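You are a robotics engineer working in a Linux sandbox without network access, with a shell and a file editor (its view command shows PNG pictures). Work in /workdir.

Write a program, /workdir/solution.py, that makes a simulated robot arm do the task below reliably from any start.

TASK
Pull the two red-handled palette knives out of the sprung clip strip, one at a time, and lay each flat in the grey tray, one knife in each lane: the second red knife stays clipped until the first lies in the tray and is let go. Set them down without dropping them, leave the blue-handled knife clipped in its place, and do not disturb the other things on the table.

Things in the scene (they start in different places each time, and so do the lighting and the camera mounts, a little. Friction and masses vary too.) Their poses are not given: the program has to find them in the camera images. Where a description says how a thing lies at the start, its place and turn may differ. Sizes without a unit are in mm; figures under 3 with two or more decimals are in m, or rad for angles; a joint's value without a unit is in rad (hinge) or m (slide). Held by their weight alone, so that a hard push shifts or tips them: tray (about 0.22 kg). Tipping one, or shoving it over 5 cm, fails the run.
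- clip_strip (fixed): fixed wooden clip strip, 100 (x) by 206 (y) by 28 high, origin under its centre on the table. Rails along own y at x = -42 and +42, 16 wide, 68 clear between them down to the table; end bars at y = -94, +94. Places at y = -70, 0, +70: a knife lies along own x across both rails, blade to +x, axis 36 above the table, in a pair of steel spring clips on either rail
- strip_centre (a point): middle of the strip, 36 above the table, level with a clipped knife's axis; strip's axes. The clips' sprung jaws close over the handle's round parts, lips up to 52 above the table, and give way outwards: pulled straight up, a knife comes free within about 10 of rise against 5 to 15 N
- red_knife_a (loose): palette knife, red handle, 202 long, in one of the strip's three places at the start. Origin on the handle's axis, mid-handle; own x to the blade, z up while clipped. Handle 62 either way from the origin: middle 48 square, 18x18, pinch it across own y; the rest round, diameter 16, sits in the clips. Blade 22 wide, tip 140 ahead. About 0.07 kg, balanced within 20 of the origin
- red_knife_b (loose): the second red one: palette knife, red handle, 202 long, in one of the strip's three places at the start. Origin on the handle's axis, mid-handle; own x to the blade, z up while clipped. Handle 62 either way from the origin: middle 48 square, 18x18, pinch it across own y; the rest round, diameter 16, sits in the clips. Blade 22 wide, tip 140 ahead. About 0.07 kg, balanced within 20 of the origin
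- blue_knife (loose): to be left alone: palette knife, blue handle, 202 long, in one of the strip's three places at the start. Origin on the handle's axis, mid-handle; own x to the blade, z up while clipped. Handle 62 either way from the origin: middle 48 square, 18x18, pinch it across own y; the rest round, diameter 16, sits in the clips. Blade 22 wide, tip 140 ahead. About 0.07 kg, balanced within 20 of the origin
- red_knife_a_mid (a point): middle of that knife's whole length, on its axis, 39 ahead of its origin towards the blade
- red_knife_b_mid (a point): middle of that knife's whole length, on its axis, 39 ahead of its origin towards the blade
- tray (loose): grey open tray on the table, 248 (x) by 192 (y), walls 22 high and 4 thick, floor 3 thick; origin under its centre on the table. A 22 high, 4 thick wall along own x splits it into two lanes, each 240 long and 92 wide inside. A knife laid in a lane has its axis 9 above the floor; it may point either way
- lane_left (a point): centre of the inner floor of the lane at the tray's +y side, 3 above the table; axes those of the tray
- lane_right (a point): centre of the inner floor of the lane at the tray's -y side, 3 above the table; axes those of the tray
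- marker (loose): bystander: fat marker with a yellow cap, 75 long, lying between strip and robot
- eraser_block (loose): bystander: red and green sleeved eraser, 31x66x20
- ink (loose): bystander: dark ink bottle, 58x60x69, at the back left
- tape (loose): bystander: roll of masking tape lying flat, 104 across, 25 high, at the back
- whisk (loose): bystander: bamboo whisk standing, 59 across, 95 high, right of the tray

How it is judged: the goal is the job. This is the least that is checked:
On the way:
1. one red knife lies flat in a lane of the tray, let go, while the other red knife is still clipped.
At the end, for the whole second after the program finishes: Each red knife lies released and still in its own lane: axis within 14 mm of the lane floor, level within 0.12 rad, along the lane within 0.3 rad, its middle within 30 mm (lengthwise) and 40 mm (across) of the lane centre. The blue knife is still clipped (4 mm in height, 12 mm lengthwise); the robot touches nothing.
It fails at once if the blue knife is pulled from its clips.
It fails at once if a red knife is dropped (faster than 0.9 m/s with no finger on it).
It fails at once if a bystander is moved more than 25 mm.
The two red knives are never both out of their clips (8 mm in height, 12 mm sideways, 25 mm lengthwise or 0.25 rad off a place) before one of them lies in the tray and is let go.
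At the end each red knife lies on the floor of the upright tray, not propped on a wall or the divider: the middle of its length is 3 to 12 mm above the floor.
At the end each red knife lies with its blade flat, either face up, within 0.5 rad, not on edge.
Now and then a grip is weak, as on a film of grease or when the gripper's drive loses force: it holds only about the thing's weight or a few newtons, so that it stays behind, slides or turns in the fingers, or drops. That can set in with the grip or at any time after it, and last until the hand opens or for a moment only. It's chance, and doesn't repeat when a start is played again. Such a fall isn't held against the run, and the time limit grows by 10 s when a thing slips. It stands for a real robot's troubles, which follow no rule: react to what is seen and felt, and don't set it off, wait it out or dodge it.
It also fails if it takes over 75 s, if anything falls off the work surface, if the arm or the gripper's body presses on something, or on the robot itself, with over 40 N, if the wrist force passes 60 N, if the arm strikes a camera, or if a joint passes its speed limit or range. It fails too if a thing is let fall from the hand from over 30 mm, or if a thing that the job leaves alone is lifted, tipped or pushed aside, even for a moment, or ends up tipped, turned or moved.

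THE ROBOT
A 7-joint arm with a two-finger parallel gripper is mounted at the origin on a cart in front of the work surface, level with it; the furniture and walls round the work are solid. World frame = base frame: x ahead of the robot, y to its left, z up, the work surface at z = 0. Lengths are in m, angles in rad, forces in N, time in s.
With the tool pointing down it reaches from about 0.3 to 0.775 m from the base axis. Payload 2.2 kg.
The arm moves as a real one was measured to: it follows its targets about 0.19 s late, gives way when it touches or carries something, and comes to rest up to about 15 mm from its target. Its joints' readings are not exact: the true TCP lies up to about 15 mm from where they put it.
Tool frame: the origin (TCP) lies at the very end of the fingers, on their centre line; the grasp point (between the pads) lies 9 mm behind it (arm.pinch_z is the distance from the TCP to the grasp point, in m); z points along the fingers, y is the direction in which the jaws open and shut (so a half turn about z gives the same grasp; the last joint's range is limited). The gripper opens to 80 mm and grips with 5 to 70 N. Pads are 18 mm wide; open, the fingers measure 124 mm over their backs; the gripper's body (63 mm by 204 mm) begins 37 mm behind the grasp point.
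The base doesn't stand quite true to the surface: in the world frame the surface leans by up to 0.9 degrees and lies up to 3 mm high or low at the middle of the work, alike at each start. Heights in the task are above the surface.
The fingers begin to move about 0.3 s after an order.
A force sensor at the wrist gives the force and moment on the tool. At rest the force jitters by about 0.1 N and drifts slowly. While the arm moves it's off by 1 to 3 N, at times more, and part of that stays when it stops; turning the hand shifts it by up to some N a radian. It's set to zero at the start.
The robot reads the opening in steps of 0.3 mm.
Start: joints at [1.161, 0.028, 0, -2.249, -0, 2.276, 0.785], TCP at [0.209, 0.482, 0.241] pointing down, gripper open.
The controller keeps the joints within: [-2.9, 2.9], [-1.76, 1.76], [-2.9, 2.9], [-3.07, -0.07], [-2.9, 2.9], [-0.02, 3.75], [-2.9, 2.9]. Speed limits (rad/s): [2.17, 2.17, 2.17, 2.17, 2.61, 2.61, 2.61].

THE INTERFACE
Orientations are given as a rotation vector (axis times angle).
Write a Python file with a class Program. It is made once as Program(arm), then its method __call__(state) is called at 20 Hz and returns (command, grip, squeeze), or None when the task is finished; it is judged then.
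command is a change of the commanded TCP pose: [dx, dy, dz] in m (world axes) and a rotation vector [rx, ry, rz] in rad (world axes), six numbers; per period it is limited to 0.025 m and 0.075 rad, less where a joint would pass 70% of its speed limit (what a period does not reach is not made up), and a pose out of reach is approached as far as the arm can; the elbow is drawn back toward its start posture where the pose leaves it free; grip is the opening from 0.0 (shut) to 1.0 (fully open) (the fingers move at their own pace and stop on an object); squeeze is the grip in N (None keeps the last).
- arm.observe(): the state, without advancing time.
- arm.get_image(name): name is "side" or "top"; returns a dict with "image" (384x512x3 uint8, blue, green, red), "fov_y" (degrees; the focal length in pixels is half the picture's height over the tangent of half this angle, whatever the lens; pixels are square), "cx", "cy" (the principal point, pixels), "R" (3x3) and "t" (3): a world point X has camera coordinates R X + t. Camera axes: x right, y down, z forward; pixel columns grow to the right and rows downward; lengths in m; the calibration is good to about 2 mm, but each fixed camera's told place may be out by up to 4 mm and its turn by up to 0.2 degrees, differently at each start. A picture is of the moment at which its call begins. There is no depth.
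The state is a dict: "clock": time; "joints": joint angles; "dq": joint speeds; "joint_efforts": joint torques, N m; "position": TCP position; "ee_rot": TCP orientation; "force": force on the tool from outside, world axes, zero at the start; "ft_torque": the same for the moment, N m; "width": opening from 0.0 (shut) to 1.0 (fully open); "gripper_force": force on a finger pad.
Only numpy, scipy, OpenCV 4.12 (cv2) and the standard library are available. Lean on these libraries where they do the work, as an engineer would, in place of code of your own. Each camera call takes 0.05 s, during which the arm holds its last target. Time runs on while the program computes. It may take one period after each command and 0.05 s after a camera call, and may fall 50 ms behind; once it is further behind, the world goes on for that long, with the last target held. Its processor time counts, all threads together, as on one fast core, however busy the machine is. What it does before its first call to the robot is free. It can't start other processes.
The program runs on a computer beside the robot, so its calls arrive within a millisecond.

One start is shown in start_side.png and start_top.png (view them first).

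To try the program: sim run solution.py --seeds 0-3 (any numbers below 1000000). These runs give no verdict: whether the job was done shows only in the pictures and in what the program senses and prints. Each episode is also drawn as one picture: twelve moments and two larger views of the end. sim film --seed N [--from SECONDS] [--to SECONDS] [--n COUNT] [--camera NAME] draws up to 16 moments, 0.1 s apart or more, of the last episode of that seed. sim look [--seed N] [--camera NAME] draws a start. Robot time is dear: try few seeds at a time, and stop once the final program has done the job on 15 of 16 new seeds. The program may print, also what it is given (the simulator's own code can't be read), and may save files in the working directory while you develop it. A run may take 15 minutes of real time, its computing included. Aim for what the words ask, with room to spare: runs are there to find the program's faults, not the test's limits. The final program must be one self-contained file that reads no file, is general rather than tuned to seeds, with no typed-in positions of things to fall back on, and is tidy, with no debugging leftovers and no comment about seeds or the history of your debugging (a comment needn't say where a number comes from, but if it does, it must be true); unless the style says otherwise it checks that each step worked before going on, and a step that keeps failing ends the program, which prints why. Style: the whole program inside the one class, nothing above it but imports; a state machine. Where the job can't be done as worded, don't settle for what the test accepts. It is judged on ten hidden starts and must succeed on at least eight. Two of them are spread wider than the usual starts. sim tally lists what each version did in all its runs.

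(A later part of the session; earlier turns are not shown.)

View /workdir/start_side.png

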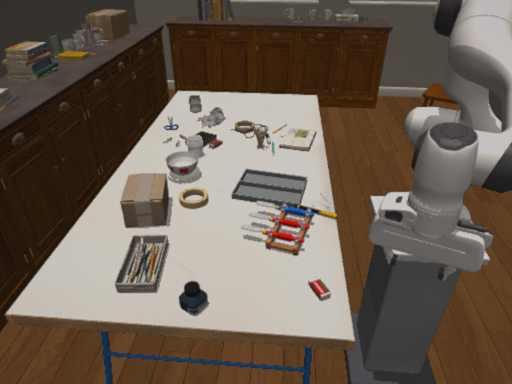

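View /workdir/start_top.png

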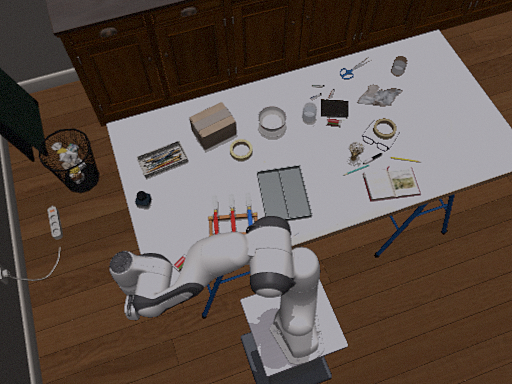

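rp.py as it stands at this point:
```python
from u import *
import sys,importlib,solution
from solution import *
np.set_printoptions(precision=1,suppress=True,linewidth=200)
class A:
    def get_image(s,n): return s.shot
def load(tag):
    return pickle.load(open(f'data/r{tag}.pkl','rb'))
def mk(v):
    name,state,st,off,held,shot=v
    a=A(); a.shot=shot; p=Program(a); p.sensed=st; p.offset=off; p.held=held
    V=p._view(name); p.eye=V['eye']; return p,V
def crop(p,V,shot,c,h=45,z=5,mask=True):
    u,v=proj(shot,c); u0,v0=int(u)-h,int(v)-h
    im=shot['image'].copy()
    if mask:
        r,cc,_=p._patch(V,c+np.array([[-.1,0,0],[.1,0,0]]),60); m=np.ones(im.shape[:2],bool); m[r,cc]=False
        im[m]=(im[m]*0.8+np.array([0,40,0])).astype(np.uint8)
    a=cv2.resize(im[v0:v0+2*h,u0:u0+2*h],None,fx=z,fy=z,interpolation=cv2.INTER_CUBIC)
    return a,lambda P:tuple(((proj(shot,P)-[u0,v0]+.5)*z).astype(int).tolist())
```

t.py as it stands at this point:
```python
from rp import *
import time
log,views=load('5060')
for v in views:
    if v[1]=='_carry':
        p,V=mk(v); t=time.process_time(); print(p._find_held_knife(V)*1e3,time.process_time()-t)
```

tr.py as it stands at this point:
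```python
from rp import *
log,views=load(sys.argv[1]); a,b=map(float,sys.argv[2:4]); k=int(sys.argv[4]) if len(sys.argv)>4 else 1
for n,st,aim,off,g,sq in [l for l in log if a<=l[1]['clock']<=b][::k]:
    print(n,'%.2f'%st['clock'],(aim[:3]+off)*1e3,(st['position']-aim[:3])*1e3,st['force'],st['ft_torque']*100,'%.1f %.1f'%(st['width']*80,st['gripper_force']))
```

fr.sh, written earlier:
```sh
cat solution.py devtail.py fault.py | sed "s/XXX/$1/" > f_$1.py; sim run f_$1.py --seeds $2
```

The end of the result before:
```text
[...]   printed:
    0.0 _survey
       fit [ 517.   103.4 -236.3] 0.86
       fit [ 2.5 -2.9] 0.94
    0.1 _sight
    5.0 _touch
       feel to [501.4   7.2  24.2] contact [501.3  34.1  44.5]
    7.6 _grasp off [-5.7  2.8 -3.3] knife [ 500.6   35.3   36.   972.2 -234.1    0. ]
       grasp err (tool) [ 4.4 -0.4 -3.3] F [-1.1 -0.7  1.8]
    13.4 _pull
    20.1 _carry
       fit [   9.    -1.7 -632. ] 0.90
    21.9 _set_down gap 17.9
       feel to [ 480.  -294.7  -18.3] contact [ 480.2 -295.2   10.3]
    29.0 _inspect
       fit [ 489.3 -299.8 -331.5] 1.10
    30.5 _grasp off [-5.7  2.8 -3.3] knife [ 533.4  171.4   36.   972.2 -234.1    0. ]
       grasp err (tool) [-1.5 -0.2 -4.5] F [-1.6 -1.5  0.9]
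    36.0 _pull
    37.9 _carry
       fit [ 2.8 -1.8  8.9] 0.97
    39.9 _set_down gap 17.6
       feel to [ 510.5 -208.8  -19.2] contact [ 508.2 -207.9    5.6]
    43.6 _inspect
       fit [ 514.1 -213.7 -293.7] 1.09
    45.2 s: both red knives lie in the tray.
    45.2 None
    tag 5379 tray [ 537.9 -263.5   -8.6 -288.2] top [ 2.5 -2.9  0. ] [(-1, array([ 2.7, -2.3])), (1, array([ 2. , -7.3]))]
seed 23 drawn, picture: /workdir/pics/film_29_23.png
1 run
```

```bash
cd /workdir; sim film --seed 23 --from 20 --to 31 --n 12; cat > t.py <<'E'
from rp import *
T=[]
for tag in ('6632','5379'):
  log,views=load(tag)
  for v in views:
    if v[1] in('_carry','_locate','_inspect') :
        p,V=mk(v); c=p._hand()[0]
        if v[1]!='_carry': c=np.array([.66,-.107,0]) if tag=='6632' else np.array([.53,-.26,0])
        a,f=crop(p,V,v[5],c,h=50,mask=False); T.append(a)
cv2.imwrite('v.png',np.vstack([np.hstack(T[:4]),np.hstack(T[4:8])]))
E
python3 t.py; python3 tr.py 5379 23 29.5 3;  for x in "end 24" "strip 25" "up 26"; do bash fr.sh $x; done 2>&1 | cut -c1-190
```

View /workdir/v.png

```text
picture: /workdir/pics/part_0_23.png
_set_down 23.02 [ 480.  -294.7  119.2] [ 1.2  4.  -2.3] [-0.6 -0.8 -0.4] [ 33.5 -14.3   0.2] 18.1 9.8
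_set_down 23.17 [ 480.  -294.7  119.2] [ 1.1  0.4 -1.5] [-0.3 -1.2 -0.5] [ 34.7 -13.1   0.6] 18.1 9.8
_set_down 23.32 [ 480.  -294.7  119.2] [ 0.8 -3.3 -0.8] [-0.4 -1.2 -0.4] [ 32.5 -11.3   1.9] 18.1 9.8
_set_down 23.47 [ 480.  -294.7  119.2] [ 0.9 -4.6 -1.3] [-0.5 -1.1 -0.5] [ 34.8 -11.5   1.3] 18.1 9.8
_set_down 23.62 [ 480.  -294.7  119.2] [ 1.3 -3.7 -2.6] [-0.7 -0.9 -0.5] [ 36.9 -11.4   0.9] 18.1 9.8
_set_down 23.77 [ 480.  -294.7  119.2] [ 1.5 -2.1 -3.3] [-0.3 -1.  -0.7] [ 36.3 -11.5  -0.4] 18.1 9.8
_set_down 23.92 [ 480.  -294.7  115.5] [ 1.4 -0.8  1.1] [-0.3 -1.3 -0.4] [ 36.4 -11.1   0.2] 18.1 9.8
_set_down 24.07 [ 480.  -294.7  111.8] [ 0.8 -0.   5.1] [-0.7 -1.5 -0.4] [ 34.6 -10.4   0.3] 18.1 9.8
_set_down 24.22 [ 480.  -294.7  108.1] [-0.2  0.5  7.1] [-0.2 -1.  -0.4] [ 35.2 -10.4   0.5] 18.1 9.8
_set_down 24.37 [ 480.  -294.7  104.3] [-1.5  1.2  8.5] [-0.4 -1.  -1.1] [ 34.4 -10.8  -0.6] 18.1 9.8
_set_down 24.52 [ 480.  -294.7  100.6] [-2.6  2.1 10.1] [-0.4 -1.1 -0.6] [35.  -9.2  0.3] 18.1 9.8
_set_down 24.67 [ 480.  -294.7   96.9] [-3.   2.4 11. ] [-0.4 -1.3 -0.3] [34.3 -9.7 -0.2] 18.1 9.8
_set_down 24.82 [ 480.  -294.7   93.2] [-3.2  2.4  9.5] [-0.8 -0.9 -0.5] [34.5 -9.4  1.2] 18.1 9.8
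_set_down 24.97 [ 480.  -294.7   89.5] [-3.7  2.5  6.7] [-0.5 -1.2 -0.3] [35.9 -9.2  1.1] 18.1 9.8
_set_down 25.12 [ 480.  -294.7   85.8] [-4.2  2.7  4.4] [-0.9 -0.9 -0.5] [35.8 -8.7  0.7] 18.1 9.8
_set_down 25.27 [ 480.  -294.7   82. ] [-3.5  2.1  3.8] [-0.6 -1.4 -0.8] [35.2 -9.   0.3] 18.1 9.8
_set_down 25.42 [ 480.  -294.7   78.3] [-1.8  1.1  4.4] [-0.7 -1.  -0.5] [ 36.2 -10.4   1.7] 18.1 9.8
_set_down 25.57 [ 480.  -294.7   74.6] [-0.4  0.2  5. ] [-0.6 -1.1 -0.4] [ 34.5 -11.5   0.9] 18.1 9.8
_set_down 25.72 [ 480.  -294.7   70.9] [ 0.4 -0.4  5.3] [-1.  -1.  -0.3] [ 35.4 -11.3   1.1] 18.1 9.8
_set_down 25.87 [ 480.  -294.7   67.2] [ 0.6 -0.5  5.2] [-1.  -0.8 -0.2] [ 31.7 -11.5   0.6] 18.1 9.8
_set_down 26.02 [ 480.  -294.7   63.5] [ 0.9 -0.7  5.7] [-0.7 -0.8  0.2] [ 32.3 -14.3   0.7] 17.9 9.9
_set_down 26.17 [ 480.  -294.7   59.7] [ 0.9 -0.6  6.4] [-1.1 -1.2  0.4] [ 27.8 -15.3  -0.3] 17.9 10.0
_set_down 26.32 [ 480.  -294.7   56. ] [ 0.6 -0.6  6.7] [-0.9 -0.7  0.8] [ 27.6 -14.2  -0.6] 17.9 10.0
_set_down 26.47 [ 480.  -294.7   52.3] [ 0.3 -0.5  6.6] [-1.2 -1.2  0.6] [ 27.7 -15.   -0.5] 17.9 10.0
_set_down 26.62 [ 480.  -294.7   48.6] [ 0.2 -0.4  6.3] [-1.  -1.1  0.6] [ 28.4 -14.7  -0.8] 17.9 10.0
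_set_down 26.77 [ 480.  -294.7   44.9] [ 0.1 -0.3  5.8] [-1.2 -1.2  0.5] [ 27.2 -14.9  -0.5] 17.9 10.0
_set_down 26.92 [ 480.  -294.7   41.1] [-0.  -0.2  5.3] [-0.6 -0.8  0.5] [ 28.  -14.9  -0.3] 17.9 10.0
_set_down 27.07 [ 480.  -294.7   37.4] [-0.  -0.1  5. ] [-0.9 -0.8  0.3] [ 28.2 -15.1  -0. ] 17.9 10.0
_set_down 27.22 [ 480.  -294.7   33.7] [ 0.  -0.1  4.9] [-1.1 -1.4  0.3] [ 28.7 -15.5  -0.5] 17.9 10.0
_set_down 27.37 [ 480.  -294.7   30. ] [ 0.  -0.1  4.9] [-1.  -1.1  0.3] [ 27.6 -15.1  -1.4] 17.9 10.0
_set_down 27.52 [ 480.  -294.7   26.3] [ 0.  -0.1  4.9] [-1.  -1.   0.6] [ 28.1 -15.2  -1.7] 17.9 10.0
_set_down 27.67 [ 480.  -294.7   22.6] [ 0.  -0.1  5. ] [-1.1 -0.9  0.6] [ 29.3 -15.2  -1.4] 17.9 10.0
_set_down 27.82 [ 480.  -294.7   18.8] [ 0.  -0.1  5.1] [-0.9 -1.   0.9] [ 28.  -15.4  -1.6] 17.9 10.0
_set_down 27.97 [ 480.  -294.7   15.1] [-0.  -0.2  5.1] [-0.8 -0.9  0.3] [ 28.2 -16.7  -1. ] 17.9 10.0
_set_down 28.12 [ 480.  -294.7   11.4] [-0.  -0.2  5.1] [-0.9 -1.3  0.1] [ 27.  -15.9  -0.3] 17.9 10.0
_set_down 28.27 [ 480.  -294.7    7.7] [-0.  -0.2  5.1] [-0.9 -1.1  1.3] [25.6 -6.6 -3. ] 17.9 10.0
_set_down 28.42 [ 480.  -294.7   14.3] [ 0.1 -0.5 -4. ] [-1.6 -0.9  4. ] [23.6  9.8 -4.1] 17.9 10.0
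_set_down 28.57 [ 480.  -294.7   14.3] [ 0.9 -1.  -4. ] [-1.  -1.2  0.7] [31.6 -2.9 -0.8] 17.9 10.0
_set_down 28.72 [ 480.  -294.7   14.3] [ 1.4 -1.  -3.8] [-0.8 -1.3 -0.2] [31.4 -8.9  0.3] 17.9 10.0
_set_down 28.87 [ 480.  -294.7   14.3] [ 1.4 -1.  -3.8] [-0.7 -1.1  0.2] [32.7 -9.   1.2] 23.9 0.0
_inspect 29.02 [ 480.  -294.7   16.4] [ 1.4 -0.9 -5.8] [-0.9 -1.1  0.3] [32.7 -8.6  0.5] 29.7 0.0
_inspect 29.17 [ 480.  -294.7   25.5] [  1.5  -1.  -14.8] [-0.8 -0.9 -0.2] [32.7 -7.9  0.7] 29.9 0.0
_inspect 29.32 [ 480.  -294.7   36.8] [  3.1  -1.6 -24.9] [-1.  -0.8 -0.1] [33.7 -8.8  1.3] 29.9 0.0
_inspect 29.47 [ 480.  -294.7   43.8] [  6.5  -2.6 -25.7] [-1.1 -0.8 -0.3] [34.  -6.  -0.3] 29.9 0.0
seed 24: ran (63.49 s, 1.24 s of it while the program computed)
  peaks (forces smoothed over 0.04 s; joint_speed as a share of its limit): {'wrist_N': 8.71, 'joint_speed': 0.42}
  printed:
    0.0 _survey
       fit [470.6 128.1   2.8] 0.85
       fit [-6.7 17. ] 0.98
    0.1 _sight
    4.9 _touch
       feel to [470.2  30.4  23.5] contact [472.4  63.3  48.7]
    7.1 _grasp off [-3.9 -5.4 -3.1] knife [ 470.8   58.1   36.  1000.     2.8    0. ]
       grasp err (tool) [ 4.5 -0.4 -3.6] F [-0.2  0.5  0.9]
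    12.5 _pull
    14.4 _carry
       feel to [ 456.5 -258.9  -10. ] contact [ 457.1 -259.6    9. ]
    FAULT done 21.3167
    21.3 s: the knife slipped out of the fingers; trying again.
    21.3 _locate
       fit [ 469.7 -258.2   11.6   70.3   36.2] 1.02
       fit [ 469.7 -258.2   11.6   74.4   41.6] 1.02
    25.9 _sight
    32.3 _grasp off [-0.2 -4.7 -3.8] knife [ 469.7 -258.2   11.6  996.4   74.3   41.6]
       grasp err (tool) [-0.9 -1.  -4.7] F [-0.1  0.6  1.2]
    37.7 _pull
    39.8 _carry
       fit [ 0.3 -1.4 60.5] 0.90
    41.0 _set_down gap 17.6
       feel to [ 421.9 -260.2  -13.8] contact [ 422.2 -260.2    7.1]
    45.3 _inspect
       fit [ 421.2 -261.2   35.4] 1.06
    46.8 _grasp off [-3.9 -5.4 -3.1] knife [ 470.6  128.1   36.  1000.     2.8    0. ]
       grasp err (tool) [-1.2 -0.1 -4.8] F [-0.2  0.6  0.8]
    52.2 _pull
    54.0 _carry
       fit [ 2.6 -0.1 21.5] 0.80
    56.5 _set_down gap 17.6
       feel to [ 412.3 -168.6  -15.2] contact [ 412.4 -168.8    5.8]
    60.6 _inspect
       fit [ 415.2 -168.4   49.2] 1.07
    62.1 s: both red knives lie in the tray.
    62.1 None
    tag 4575 tray [ 457.6 -210.9   -3.3   80.6] top [-6.7 17.   0. ] [(-1, array([-1.4, -0.9])), (1, array([ 0.1, -3.4]))]
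seed 24 drawn, picture: /workdir/pics/film_30_24.png
1 run
seed 25: ran (56.63 s, 1.18 s of it while the program computed)
  peaks (forces smoothed over 0.04 s; joint_speed as a share of its limit): {'wrist_N': 8.95, 'joint_speed': 0.43}
  printed:
    0.0 _survey
       fit [424.  154.  -84.4] 0.79
       fit [-4.  -1.4] 0.89
    0.1 _sight
    4.3 _touch
       feel to [422.9 127.6  21.9] contact [424.7 156.   46. ]
    6.7 _grasp off [-8.7  0.  -3.6] knife [424.  154.   36.  996.4 -84.3   0. ]
       grasp err (tool) [-1.6 -2.5 -4.9] F [-0.5 -1.5  2. ]
    12.0 _pull
    13.8 _carry
       feel to [429. 162. -10.] contact [423.7 159.6  48.3]
    FAULT done 18.925
    18.9 s: the knife slipped out of the fingers; trying again.
    18.9 _locate
       fit [428.  158.8  36.5 383.7   1.9] 0.98
       fit [428.  159.   36.7 381.   -0.4] 0.98
    21.8 _sight
    26.2 _grasp off [-8.7  0.  -3.6] knife [428.  159.   36.7 928.3 371.8  -0.4]
       grasp err (tool) [ 3.3 -0.1 -5.2] F [-0.2  0.4  0.3]
    31.2 _pull
    33.1 _carry
       fit [   9.7    5.2 -135.1] 0.85
    35.2 _set_down gap 17.9
       feel to [ 426.  -195.2  -18.7] contact [ 426.5 -195.4    4.7]
    39.4 _inspect
       fit [ 436.5 -186.2 -123.8] 1.04
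    40.9 _grasp off [-8.7  0.  -3.6] knife [429.9 223.7  36.  996.4 -84.3   0. ]
       grasp err (tool) [-2.4 -2.9 -5.3] F [-2.2 -1.4  5.5]
    46.1 _pull
    48.0 _carry
       fit [ 2.3 -2.3  7.6] 0.88
    49.7 _set_down gap 22.4
       feel to [ 438.8 -107.4  -12.2] contact [ 438.3 -107.6    7. ]
    53.8 _inspect
       fit [ 441.8  -95.2 -111.9] 1.04
    55.3 s: both red knives lie in the tray.
    55.3 None
    tag 4767 tray [ 476.7 -154.6   -2.   -75.1] top [-4.  -1.4  0. ] [(-1, array([ 1.2, 11.6])), (1, array([-0.3,  7.2]))]
seed 25 drawn, picture: /workdir/pics/film_31_25.png
1 run
seed 26: ran (61.71 s, 1.06 s of it while the program computed)
  peaks (forces smoothed over 0.04 s; joint_speed as a share of its limit): {'wrist_N': 7.96, 'joint_speed': 0.46}
  printed:
    0.0 _survey
       fit [463.2 219.5 127.3] 0.83
       fit [-3.4  0.9] 0.90
    0.1 _sight
    4.5 _touch
       feel to [472.  123.4  22.3] contact [472.3 150.9  45.7]
    6.9 _grasp off [-5.9  1.1 -4.1] knife [472.1 150.   36.  991.9 127.    0. ]
       grasp err (tool) [-1.1 -2.6 -4.5] F [-1.5 -1.4  3.3]
    12.0 _pull
    18.7 _carry
       fit [  2.8  -9.8 656.1] 0.74
    20.8 _set_down gap 17.6
       feel to [ 525.3 -249.5   -9.3] contact [ 526.6 -250.6   36. ]
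    24.8 s: the knife did not come down on the lane's floor; trying again.
    24.8 _carry
       fit [  1.7  -9.2 591.2] 0.74
    26.6 _set_down gap 17.6
       feel to [ 525.8 -249.1   -9.6] contact [ 527.3 -250.1   33.1]
    30.6 s: the knife did not come down on the lane's floor; trying again.
    30.6 _carry
       fit [  1.5  -8.6 530.8] 0.77
    32.5 _set_down gap 17.6
       feel to [ 525.5 -249.1  -10. ] contact [ 528.4 -250.    24.7]
    36.8 s: the knife did not come down on the lane's floor; trying again.
    36.8 _carry
       fit [ -0.4  -7.1 354.6] 0.80
    38.7 _set_down gap 17.6
       feel to [ 526.2 -248.4  -11.1] contact [ 528.3 -249.4   20.3]
    43.2 _inspect
       fit [ 530.9 -247.2  376.6] 1.06
    44.7 _grasp off [-5.9  1.1 -4.1] knife [454.3 288.9  36.  991.9 127.    0. ]
       grasp err (tool) [-2.1 -2.  -4.7] F [-0.6 -1.5  2.1]
    50.6 _pull
    52.5 _carry
       fit [ 4.3 -3.8 14.5] 0.82
    55.2 _set_down gap 17.6
       feel to [ 498.5 -161.3  -15. ] contact [ 499.4 -160.8    5.1]
    58.8 _inspect
       fit [ 505.9 -157.6  229.5] 1.05
    60.4 s: both red knives lie in the tray.
    60.4 None
    tag 5511 tray [ 551.2 -192.7   -5.9  247.1] top [-3.4  0.9  0. ] [(-1, array([5.7, 5.2])), (1, array([ 3.7, -3.6]))]
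seed 26 drawn, picture: /workdir/pics/film_32_26.png
1 run
```

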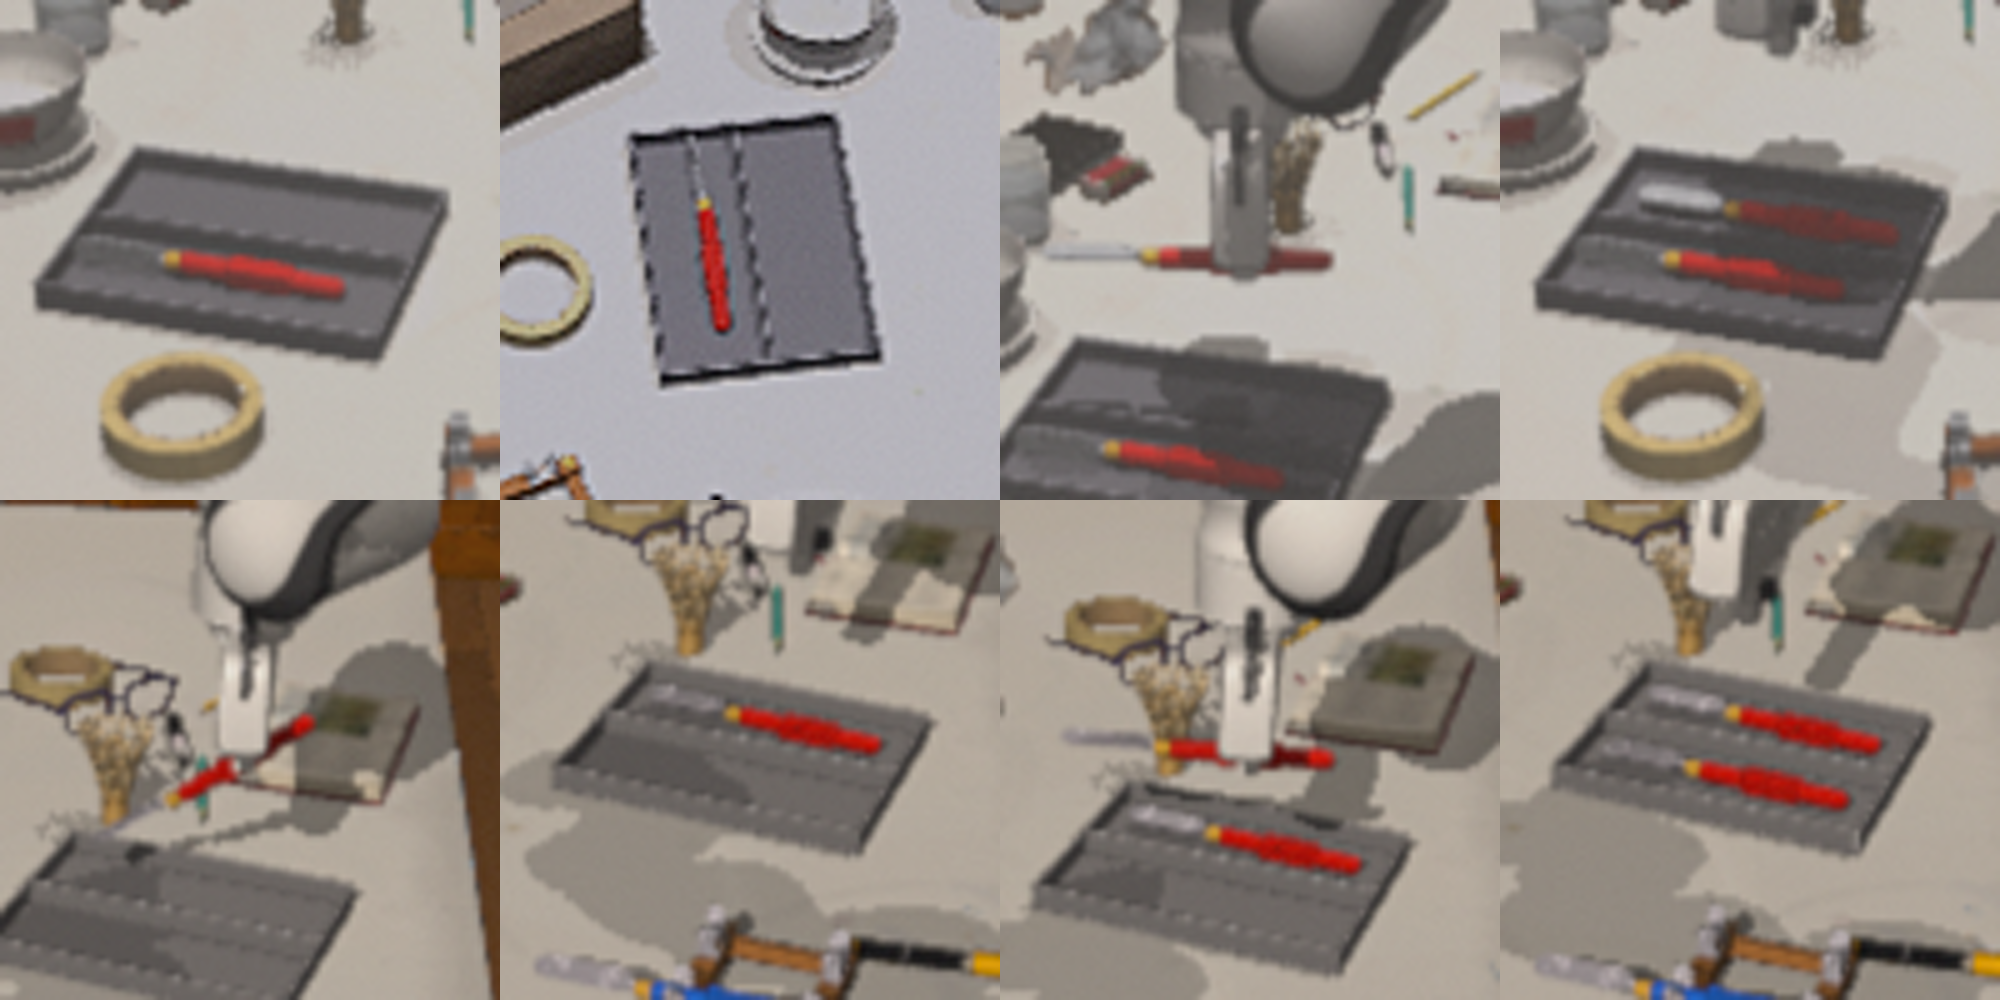

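```bash
cd /workdir; python3 tr.py 4767 45.5 54.5 3 | cut -c1-130; sim tally | tail -9; cat > t.py <<'E'
from rp import *
T=[]
for tag in ('4767','5511'):
  log,views=load(tag)
  for v in [v for v in views if v[1] in('_carry','_locate','_inspect')][-4:]:
        p,V=mk(v); c=p._hand()[0]
        if v[1]!='_carry': c=c*[1,1,0]
        a,f=crop(p,V,v[5],c,h=50,mask=False); T.append(a)
cv2.imwrite('v.png',np.vstack([np.hstack(T[:4]),np.hstack(T[4:8])]))
E
python3 t.py
```

View /workdir/v.png

```text
_grasp 45.53 [429.9 223.7  32. ] [ 0.6 -0.  -1. ] [-0.1  0.4 -0.2] [ 1.5 -1.  -0.1] 41.7 0.0
_grasp 45.68 [429.9 223.7  32. ] [ 1.1 -0.1 -0.9] [-2.2 -4.2  2.4] [-116.5   42.1    1.3] 28.4 3.1
_grasp 45.83 [429.9 223.2  32. ] [ 2.1 -2.6 -1.2] [-1.6 -2.3  4. ] [-56.3  31.5   2.6] 23.4 10.0
_grasp 45.98 [429.7 221.7  32. ] [ 2.3 -1.2 -1.2] [-1.9 -1.8  5. ] [-47.9  38.1  -2.6] 22.4 49.8
_pull 46.13 [429.7 220.9  32.1] [ 2.3 -0.4 -1.4] [-2.2 -1.4  5.5] [-36.1  45.6  -2.7] 22.4 49.8
_pull 46.28 [429.7 220.9  34. ] [ 2.4 -0.4 -3.3] [-2.1 -1.3  5.2] [-29.5  45.8  -2.4] 22.4 49.8
_pull 46.43 [429.7 220.9  37.9] [ 2.4 -0.4 -7.1] [-2. -1.  4.] [-29.3  37.9  -2. ] 22.4 49.8
_pull 46.58 [429.7 220.9  43.1] [  2.5  -0.4 -12.2] [-1.5 -0.7  1.1] [-22.6  26.1  -2.3] 22.4 49.8
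_pull 46.73 [429.7 220.9  49. ] [  2.6  -0.5 -17.9] [-0.5 -0.5 -2. ] [-18.5   3.2   0.7] 22.4 49.8
_pull 46.88 [429.7 220.9  54.5] [  3.1  -0.7 -23. ] [ 0.2 -0.4 -5.9] [-10.9  -6.2  -0.7] 22.4 49.8
_pull 47.03 [429.7 220.9  58.9] [  3.1  -0.7 -27.2] [-0.  -0.6 -8.5] [-12.4  -3.7   1. ] 22.4 49.8
_pull 47.18 [429.7 220.9  61.5] [  3.4  -0.2 -28.9] [-0.4 -0.7 -9. ] [-13.7   7.    0.1] 22.4 49.8
_pull 47.33 [429.7 220.9  63.1] [  4.3   0.1 -27.9] [-0.5 -1.3 -7.1] [-24.   10.9   0.7] 22.4 49.8
_pull 47.48 [429.7 220.9  78.8] [  6.8   0.3 -37.4] [-1.2 -3.5 -0.4] [-76.   17.8  -4.3] 22.4 49.8
_pull 47.63 [429.7 220.9 105.7] [ 10.6   0.4 -51.5] [ 0.1  0.2 -0.5] [ 1.6 -0.9 -1.3] 22.4 49.8
_pull 47.78 [429.7 220.9 130.2] [ 12.    3.2 -55.5] [-0.   0.1 -1.5] [ 4.1  3.5 -0.3] 22.4 49.8
_pull 47.93 [429.7 220.9 140. ] [ 13.2   4.5 -37.9] [ 0.3 -0.1 -1.4] [3.2 2.6 0. ] 22.4 49.8
_carry 48.08 [430.  212.9 140. ] [ 13.8  12.7 -14.2] [ 0.  -0.4  0.7] [ 3.6  1.7 -0.1] 22.4 49.8
_carry 48.23 [431.  189.7 140. ] [12.  34.4 -5.6] [-0.1  1.3 -0.2] [11.4  1.9 -0. ] 22.4 49.8
_carry 48.38 [432.5 153.6 140. ] [ 8.5 57.9 -8.1] [-0.9  1.4 -0.7] [15.4  5.2 -0.6] 22.4 49.8
_carry 48.53 [434.5 108.  140. ] [  7.9  74.  -11.1] [-0.6  1.9 -1.2] [15.   2.1 -0.2] 22.4 49.8
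_carry 48.68 [436.7  57.5 140. ] [  9.   80.8 -11.5] [-0.1  1.  -0.6] [ 9.4 -2.2  0. ] 22.4 49.8
_carry 48.83 [438.8   7.  140. ] [  9.2  79.9 -10.3] [ 0.6  0.7 -0.6] [ 4.7 -2.7 -0. ] 22.4 49.8
_carry 48.98 [440.8 -38.5 140. ] [ 8.2 72.5 -9. ] [ 0.2  1.7 -0.1] [ 0.1 -2.2 -0.6] 22.4 49.8
_carry 49.13 [442.3 -74.6 140. ] [ 6.4 59.2 -7.9] [ 1.2 -0.1 -0.6] [-3.7 -4.4 -0.4] 22.4 49.8
_carry 49.28 [443.3 -97.8 140. ] [ 2.7 41.2 -7.5] [ 0.5 -0.8  0.3] [-7.4 -0.6  0.4] 22.4 49.8
_carry 49.43 [ 443.7 -105.8  140. ] [-0.2 20.2 -6.1] [-0.2 -1.1 -0.7] [-9.5  2.4 -0.8] 22.4 49.8
_carry 49.58 [ 443.7 -105.8  140. ] [-0.5  5.  -4.1] [ 0.1 -0.4 -1. ] [-8.   1.2 -0.1] 22.4 49.8
_set_down 49.73 [ 443.6 -105.9  139.1] [-0.3  1.7 -2.5] [-0.2 -0.1 -0.5] [-2.9  1.5  0.3] 22.4 49.8
_set_down 50.08 [ 443.  -106.1  125.7] [ 1.   4.6 10.8] [-0.1  0.1 -0.8] [1.  0.5 0.1] 22.9 10.0
_set_down 50.23 [ 441.7 -106.5  100.7] [ 1.6  6.3 32.4] [0.1 0.9 0.4] [-1.5  3.1  0.2] 22.9 10.0
_set_down 50.38 [ 440.3 -106.9   72.4] [ 1.9  7.9 46.5] [-0.1  0.6  0.5] [-7.  -1.6 -1. ] 22.9 10.0
_set_down 50.52 [ 439.2 -107.3   50.5] [-0.7  8.2 43.1] [-0.5  0.8  0.6] [-17.6   3.6  -0.1] 22.9 10.0
_set_down 50.67 [ 438.8 -107.4   42.3] [-3.6  6.9 23.8] [ 0.1  0.3 -1.2] [-27.9   5.1  -0.5] 22.9 10.0
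_set_down 50.83 [ 438.8 -107.4   42.3] [-4.5  4.5  3.7] [-0.4 -0.6 -1.6] [-36.5   4.7   0.1] 22.9 10.0
_set_down 50.98 [ 438.8 -107.4   42.3] [-2.9  3.1 -3.9] [ 0.2  0.1 -1.1] [-38.9   3.6  -0.6] 22.9 10.0
_set_down 51.12 [ 438.8 -107.4   42.3] [-0.3  3.7 -3.6] [-0.1  0.4 -0.3] [-35.1   2.5  -0.2] 22.9 10.0
_set_down 51.27 [ 438.8 -107.4   42.3] [ 1.9  3.7 -2.5] [ 0.1  0.3 -0.5] [-35.5   3.9  -0.4] 22.9 10.0
_set_down 51.42 [ 438.8 -107.4   42.3] [ 2.5  2.3 -2. ] [-0.1  0.4 -0.7] [-36.7   3.4  -0.6] 22.9 10.0
_set_down 51.58 [ 438.8 -107.4   42.3] [ 2.3  0.8 -1.9] [-0.4  0.  -0.6] [-36.8   5.8  -0.2] 22.9 10.0
_set_down 51.73 [ 438.8 -107.4   38.5] [ 2.1 -0.1  1.9] [-0.1  0.1 -0.5] [-38.5   5.7  -0.2] 22.9 10.0
_set_down 51.88 [ 438.8 -107.4   34.8] [ 2.2 -0.   5.7] [-0.3  0.2 -0.6] [-37.5   5.   -0.4] 22.9 10.0
_set_down 52.02 [ 438.8 -107.4   31.1] [2.3 0.5 9.4] [-0.3  0.1 -0.5] [-36.2   4.2   0. ] 22.9 10.0
_set_down 52.17 [ 438.8 -107.4   27.4] [ 1.7  0.7 11.1] [-0.2 -0.1 -0.4] [-36.7   3.4  -0.7] 22.9 10.0
_set_down 52.33 [ 438.8 -107.4   23.7] [ 0.6  0.4 10. ] [ 0.2 -0.3 -0.2] [-36.9   4.7  -0.3] 22.9 10.0
_set_down 52.48 [ 438.8 -107.4   20. ] [-1.2  0.3  7.4] [ 0.2  0.4 -0.8] [-36.7   4.7  -0.4] 22.9 10.0
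_set_down 52.62 [ 438.8 -107.4   16.3] [-2.8  0.4  5.1] [-0.4  0.3 -0.3] [-36.4   3.6  -0.5] 22.9 10.0
_set_down 52.77 [ 438.8 -107.4   12.5] [-3.9  0.6  4.1] [-0.5  0.4 -0.5] [-36.1   4.8  -0.4] 22.9 10.0
_set_down 52.92 [ 438.8 -107.4    8.8] [-3.2  0.5  4.4] [ 0.1  0.2 -0.5] [-35.4   4.1  -0.6] 22.9 10.0
_set_down 53.08 [ 438.8 -107.4    5.1] [-1.8  0.1  5.1] [-0.1  0.3 -0.5] [-36.5   2.6  -0.7] 22.9 10.0
_set_down 53.23 [ 438.8 -107.4   11. ] [-0.5 -0.2 -4. ] [-3.8  1.1  9.6] [30.2 72.6 16.2] 22.9 10.0
_set_down 53.38 [ 438.8 -107.4   11. ] [ 0.7 -0.6 -3.6] [ 0.1  0.6 -0.3] [-35.    5.    0.3] 22.9 10.0
_set_down 53.52 [ 438.8 -107.4   11. ] [ 1.3 -1.3 -3.2] [-0.   0.1 -0.5] [-37.1   3.4  -0.4] 22.9 10.0
_set_down 53.67 [ 438.8 -107.4   11. ] [ 1.5 -1.4 -3. ] [-0.2  0.1  0.2] [-32.4   4.1  -0.6] 29.2 0.0
_inspect 53.83 [ 438.8 -107.4   13. ] [ 1.7 -1.3 -4.8] [-0.3  0.4  0.2] [-31.8   3.7  -0.1] 34.7 0.0
_inspect 53.98 [ 438.8 -107.4   22.1] [  1.8  -1.7 -13.7] [-0.2  0.2  0.3] [-32.5   4.    0.1] 34.9 0.0
_inspect 54.12 [ 438.8 -107.4   33.5] [  3.   -2.4 -24.1] [-0.3  0.3 -0.2] [-29.6   5.8  -0.2] 34.9 0.1
_inspect 54.27 [ 438.8 -107.4   40.5] [  6.7  -3.8 -25.2] [ 0.1 -0.1  0.1] [-33.2   4.3  -0.7] 34.9 0.0
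_inspect 54.42 [ 438.8 -107.4   46.9] [ 10.7  -4.5 -22.3] [-0.   0.5  0.2] [-29.6   4.3  -0.1] 34.9 0.0
version 5, dev.py: 8 runs, on seeds 3-10; peak wrist force 9 N, highest fall 0 mm, largest shift of a thing to be left alone 0 mm
version 6, f_stay.py: 1 runs, on seeds 20; peak wrist force 8 N, highest fall 0 mm, largest shift of a thing to be left alone 0 mm
version 7, f_table.py: 1 runs, on seeds 1; peak wrist force 10 N, highest fall 0 mm, largest shift of a thing to be left alone 0 mm
version 8, f_wall.py: 1 runs, on seeds 22; peak wrist force 10 N, highest fall 0 mm, largest shift of a thing to be left alone 0 mm
version 9, f_down.py: 1 runs, on seeds 23; peak wrist force 8 N, highest fall 0 mm, largest shift of a thing to be left alone 0 mm
version 10, f_end.py: 1 runs, on seeds 24; peak wrist force 9 N, highest fall 0 mm, largest shift of a thing to be left alone 0 mm
version 11, f_strip.py: 1 runs, on seeds 25; peak wrist force 9 N, highest fall 2 mm, largest shift of a thing to be left alone 0 mm
version 12, f_up.py: 1 runs, on seeds 26; peak wrist force 8 N, highest fall 3 mm, largest shift of a thing to be left alone 0 mm
The program as it stands hasn't run.
```

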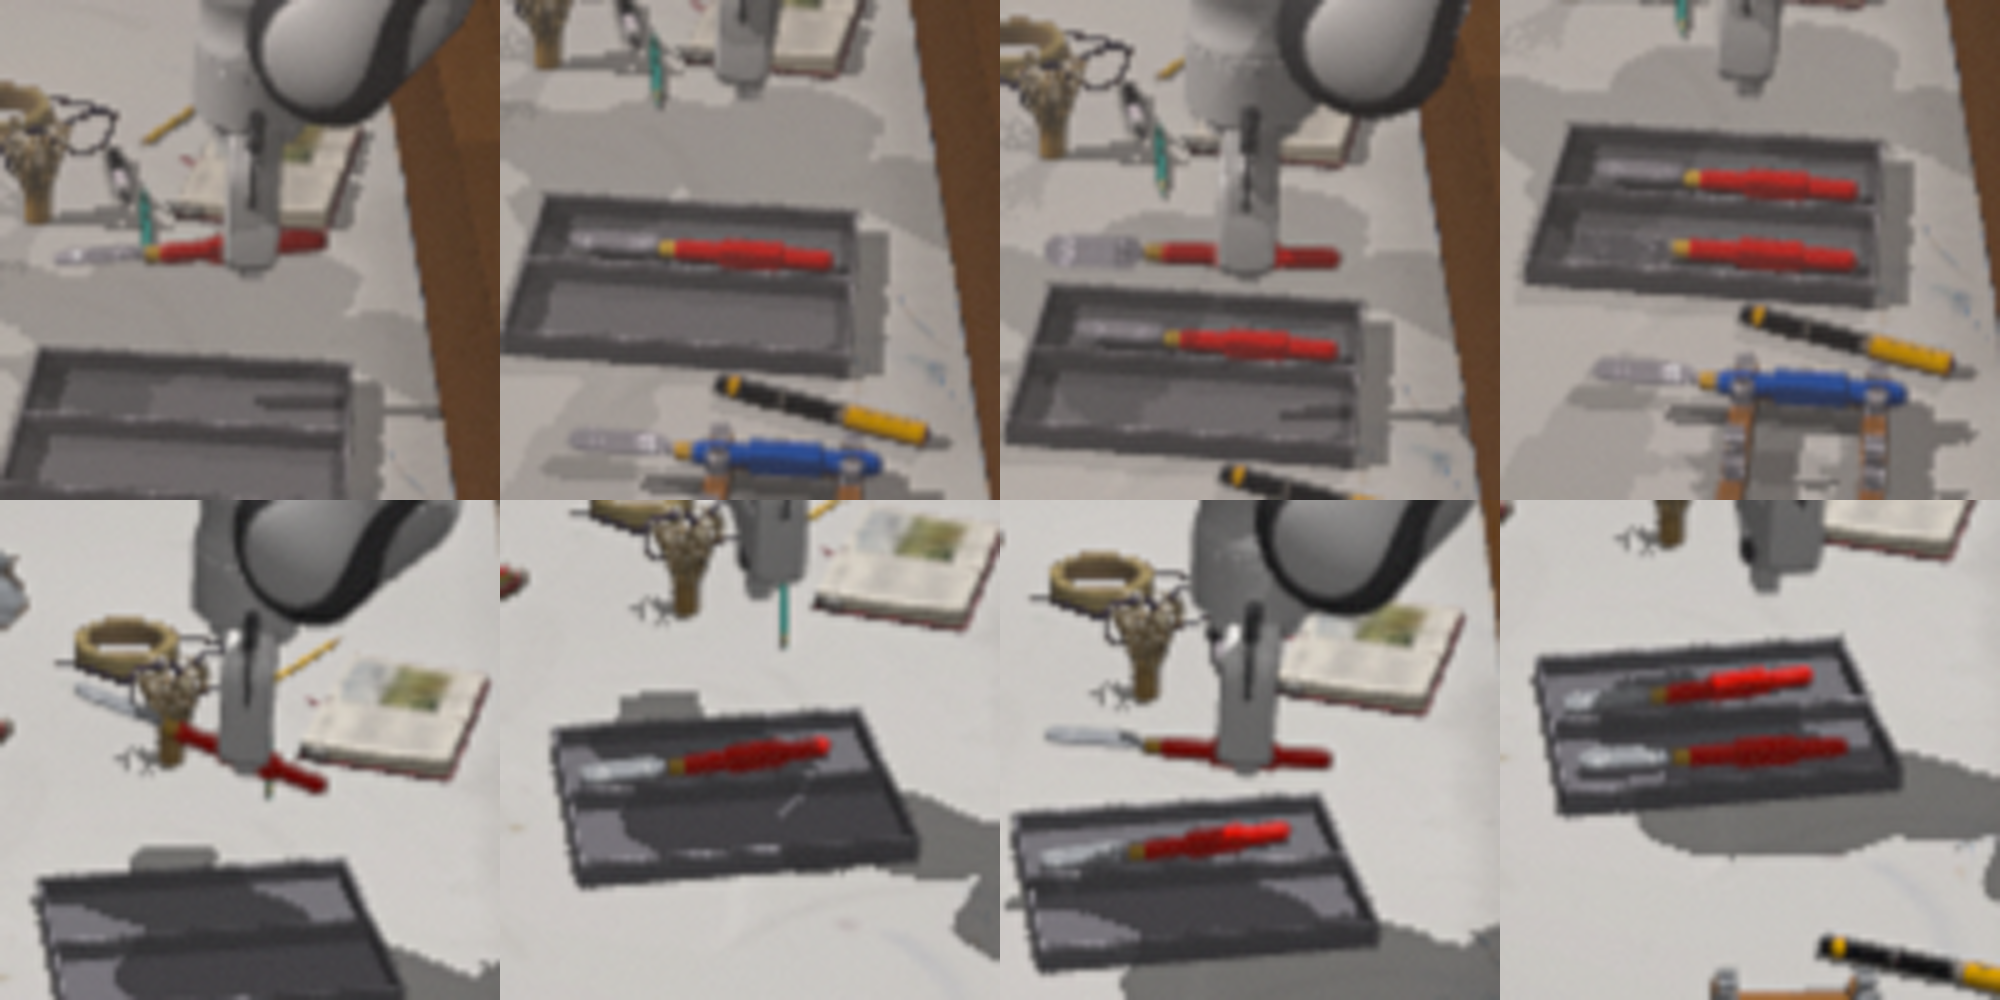

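```bash
cd /workdir; cat > t.py <<'E'
from rp import *
K={'6632':[[648.9,-69.1,10.1,-208.8]],'5060':[[437.4,-179.3,6,-314],[439.1,-177,6.1,-337],[514.7,-94.4,7.6,-359]],'4575':[[469.7,-258.2,11.6,74.4]]}
S={'6632':[2.6,1],'5060':[4.1,-5.9],'4575':[-6.7,17]}
for tag in K:
  log,views=load(tag)
  for v,k in zip([v for v in views if v[1]=='_locate' and v[0]=='top'],K[tag]):
    p,V=mk(v); p.top_shift[:2]=np.array(S[tag])/1e3; V=p._view('top'); k=np.array(k)/1e3
    P=k[:3]+np.linspace(.095,.125,6)[:,None,None]*p._heading(k[3])+np.arange(-.026,.027,.002)[None,:,None]*p._heading(k[3]+np.pi/2)
    print(tag,np.median(p._sample(V,V['value'],P),axis=0).astype(int))
E
python3 t.py
```

```text
6632 [104 112 116 119 120 120 119 119 119 119 119 118 119 121 128 121 111 106 102 103 109 116 119 119 119 119 119]
5060 [111 111 111 111 110 109 105 108 132 149 154 159 165 171 170 166 160 154 143 129 117 111 108 109 111 111 111]
5060 [112 112 112 111 110 108 106 115 135 151 160 168 169 169 168 166 164 164 153 137 124 114 108 110 112 113 114]
5060 [111 111 111 111 110 108 112 120 130 143 156 160 165 165 165 164 163 155 143 132 121 113 114 115  92  71  74]
4575 [135 138 143 140 136 141 151 160 168 171 172 172 172 174 174 163 147 127  96  91 111 132 140 141 139 136 139]
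```

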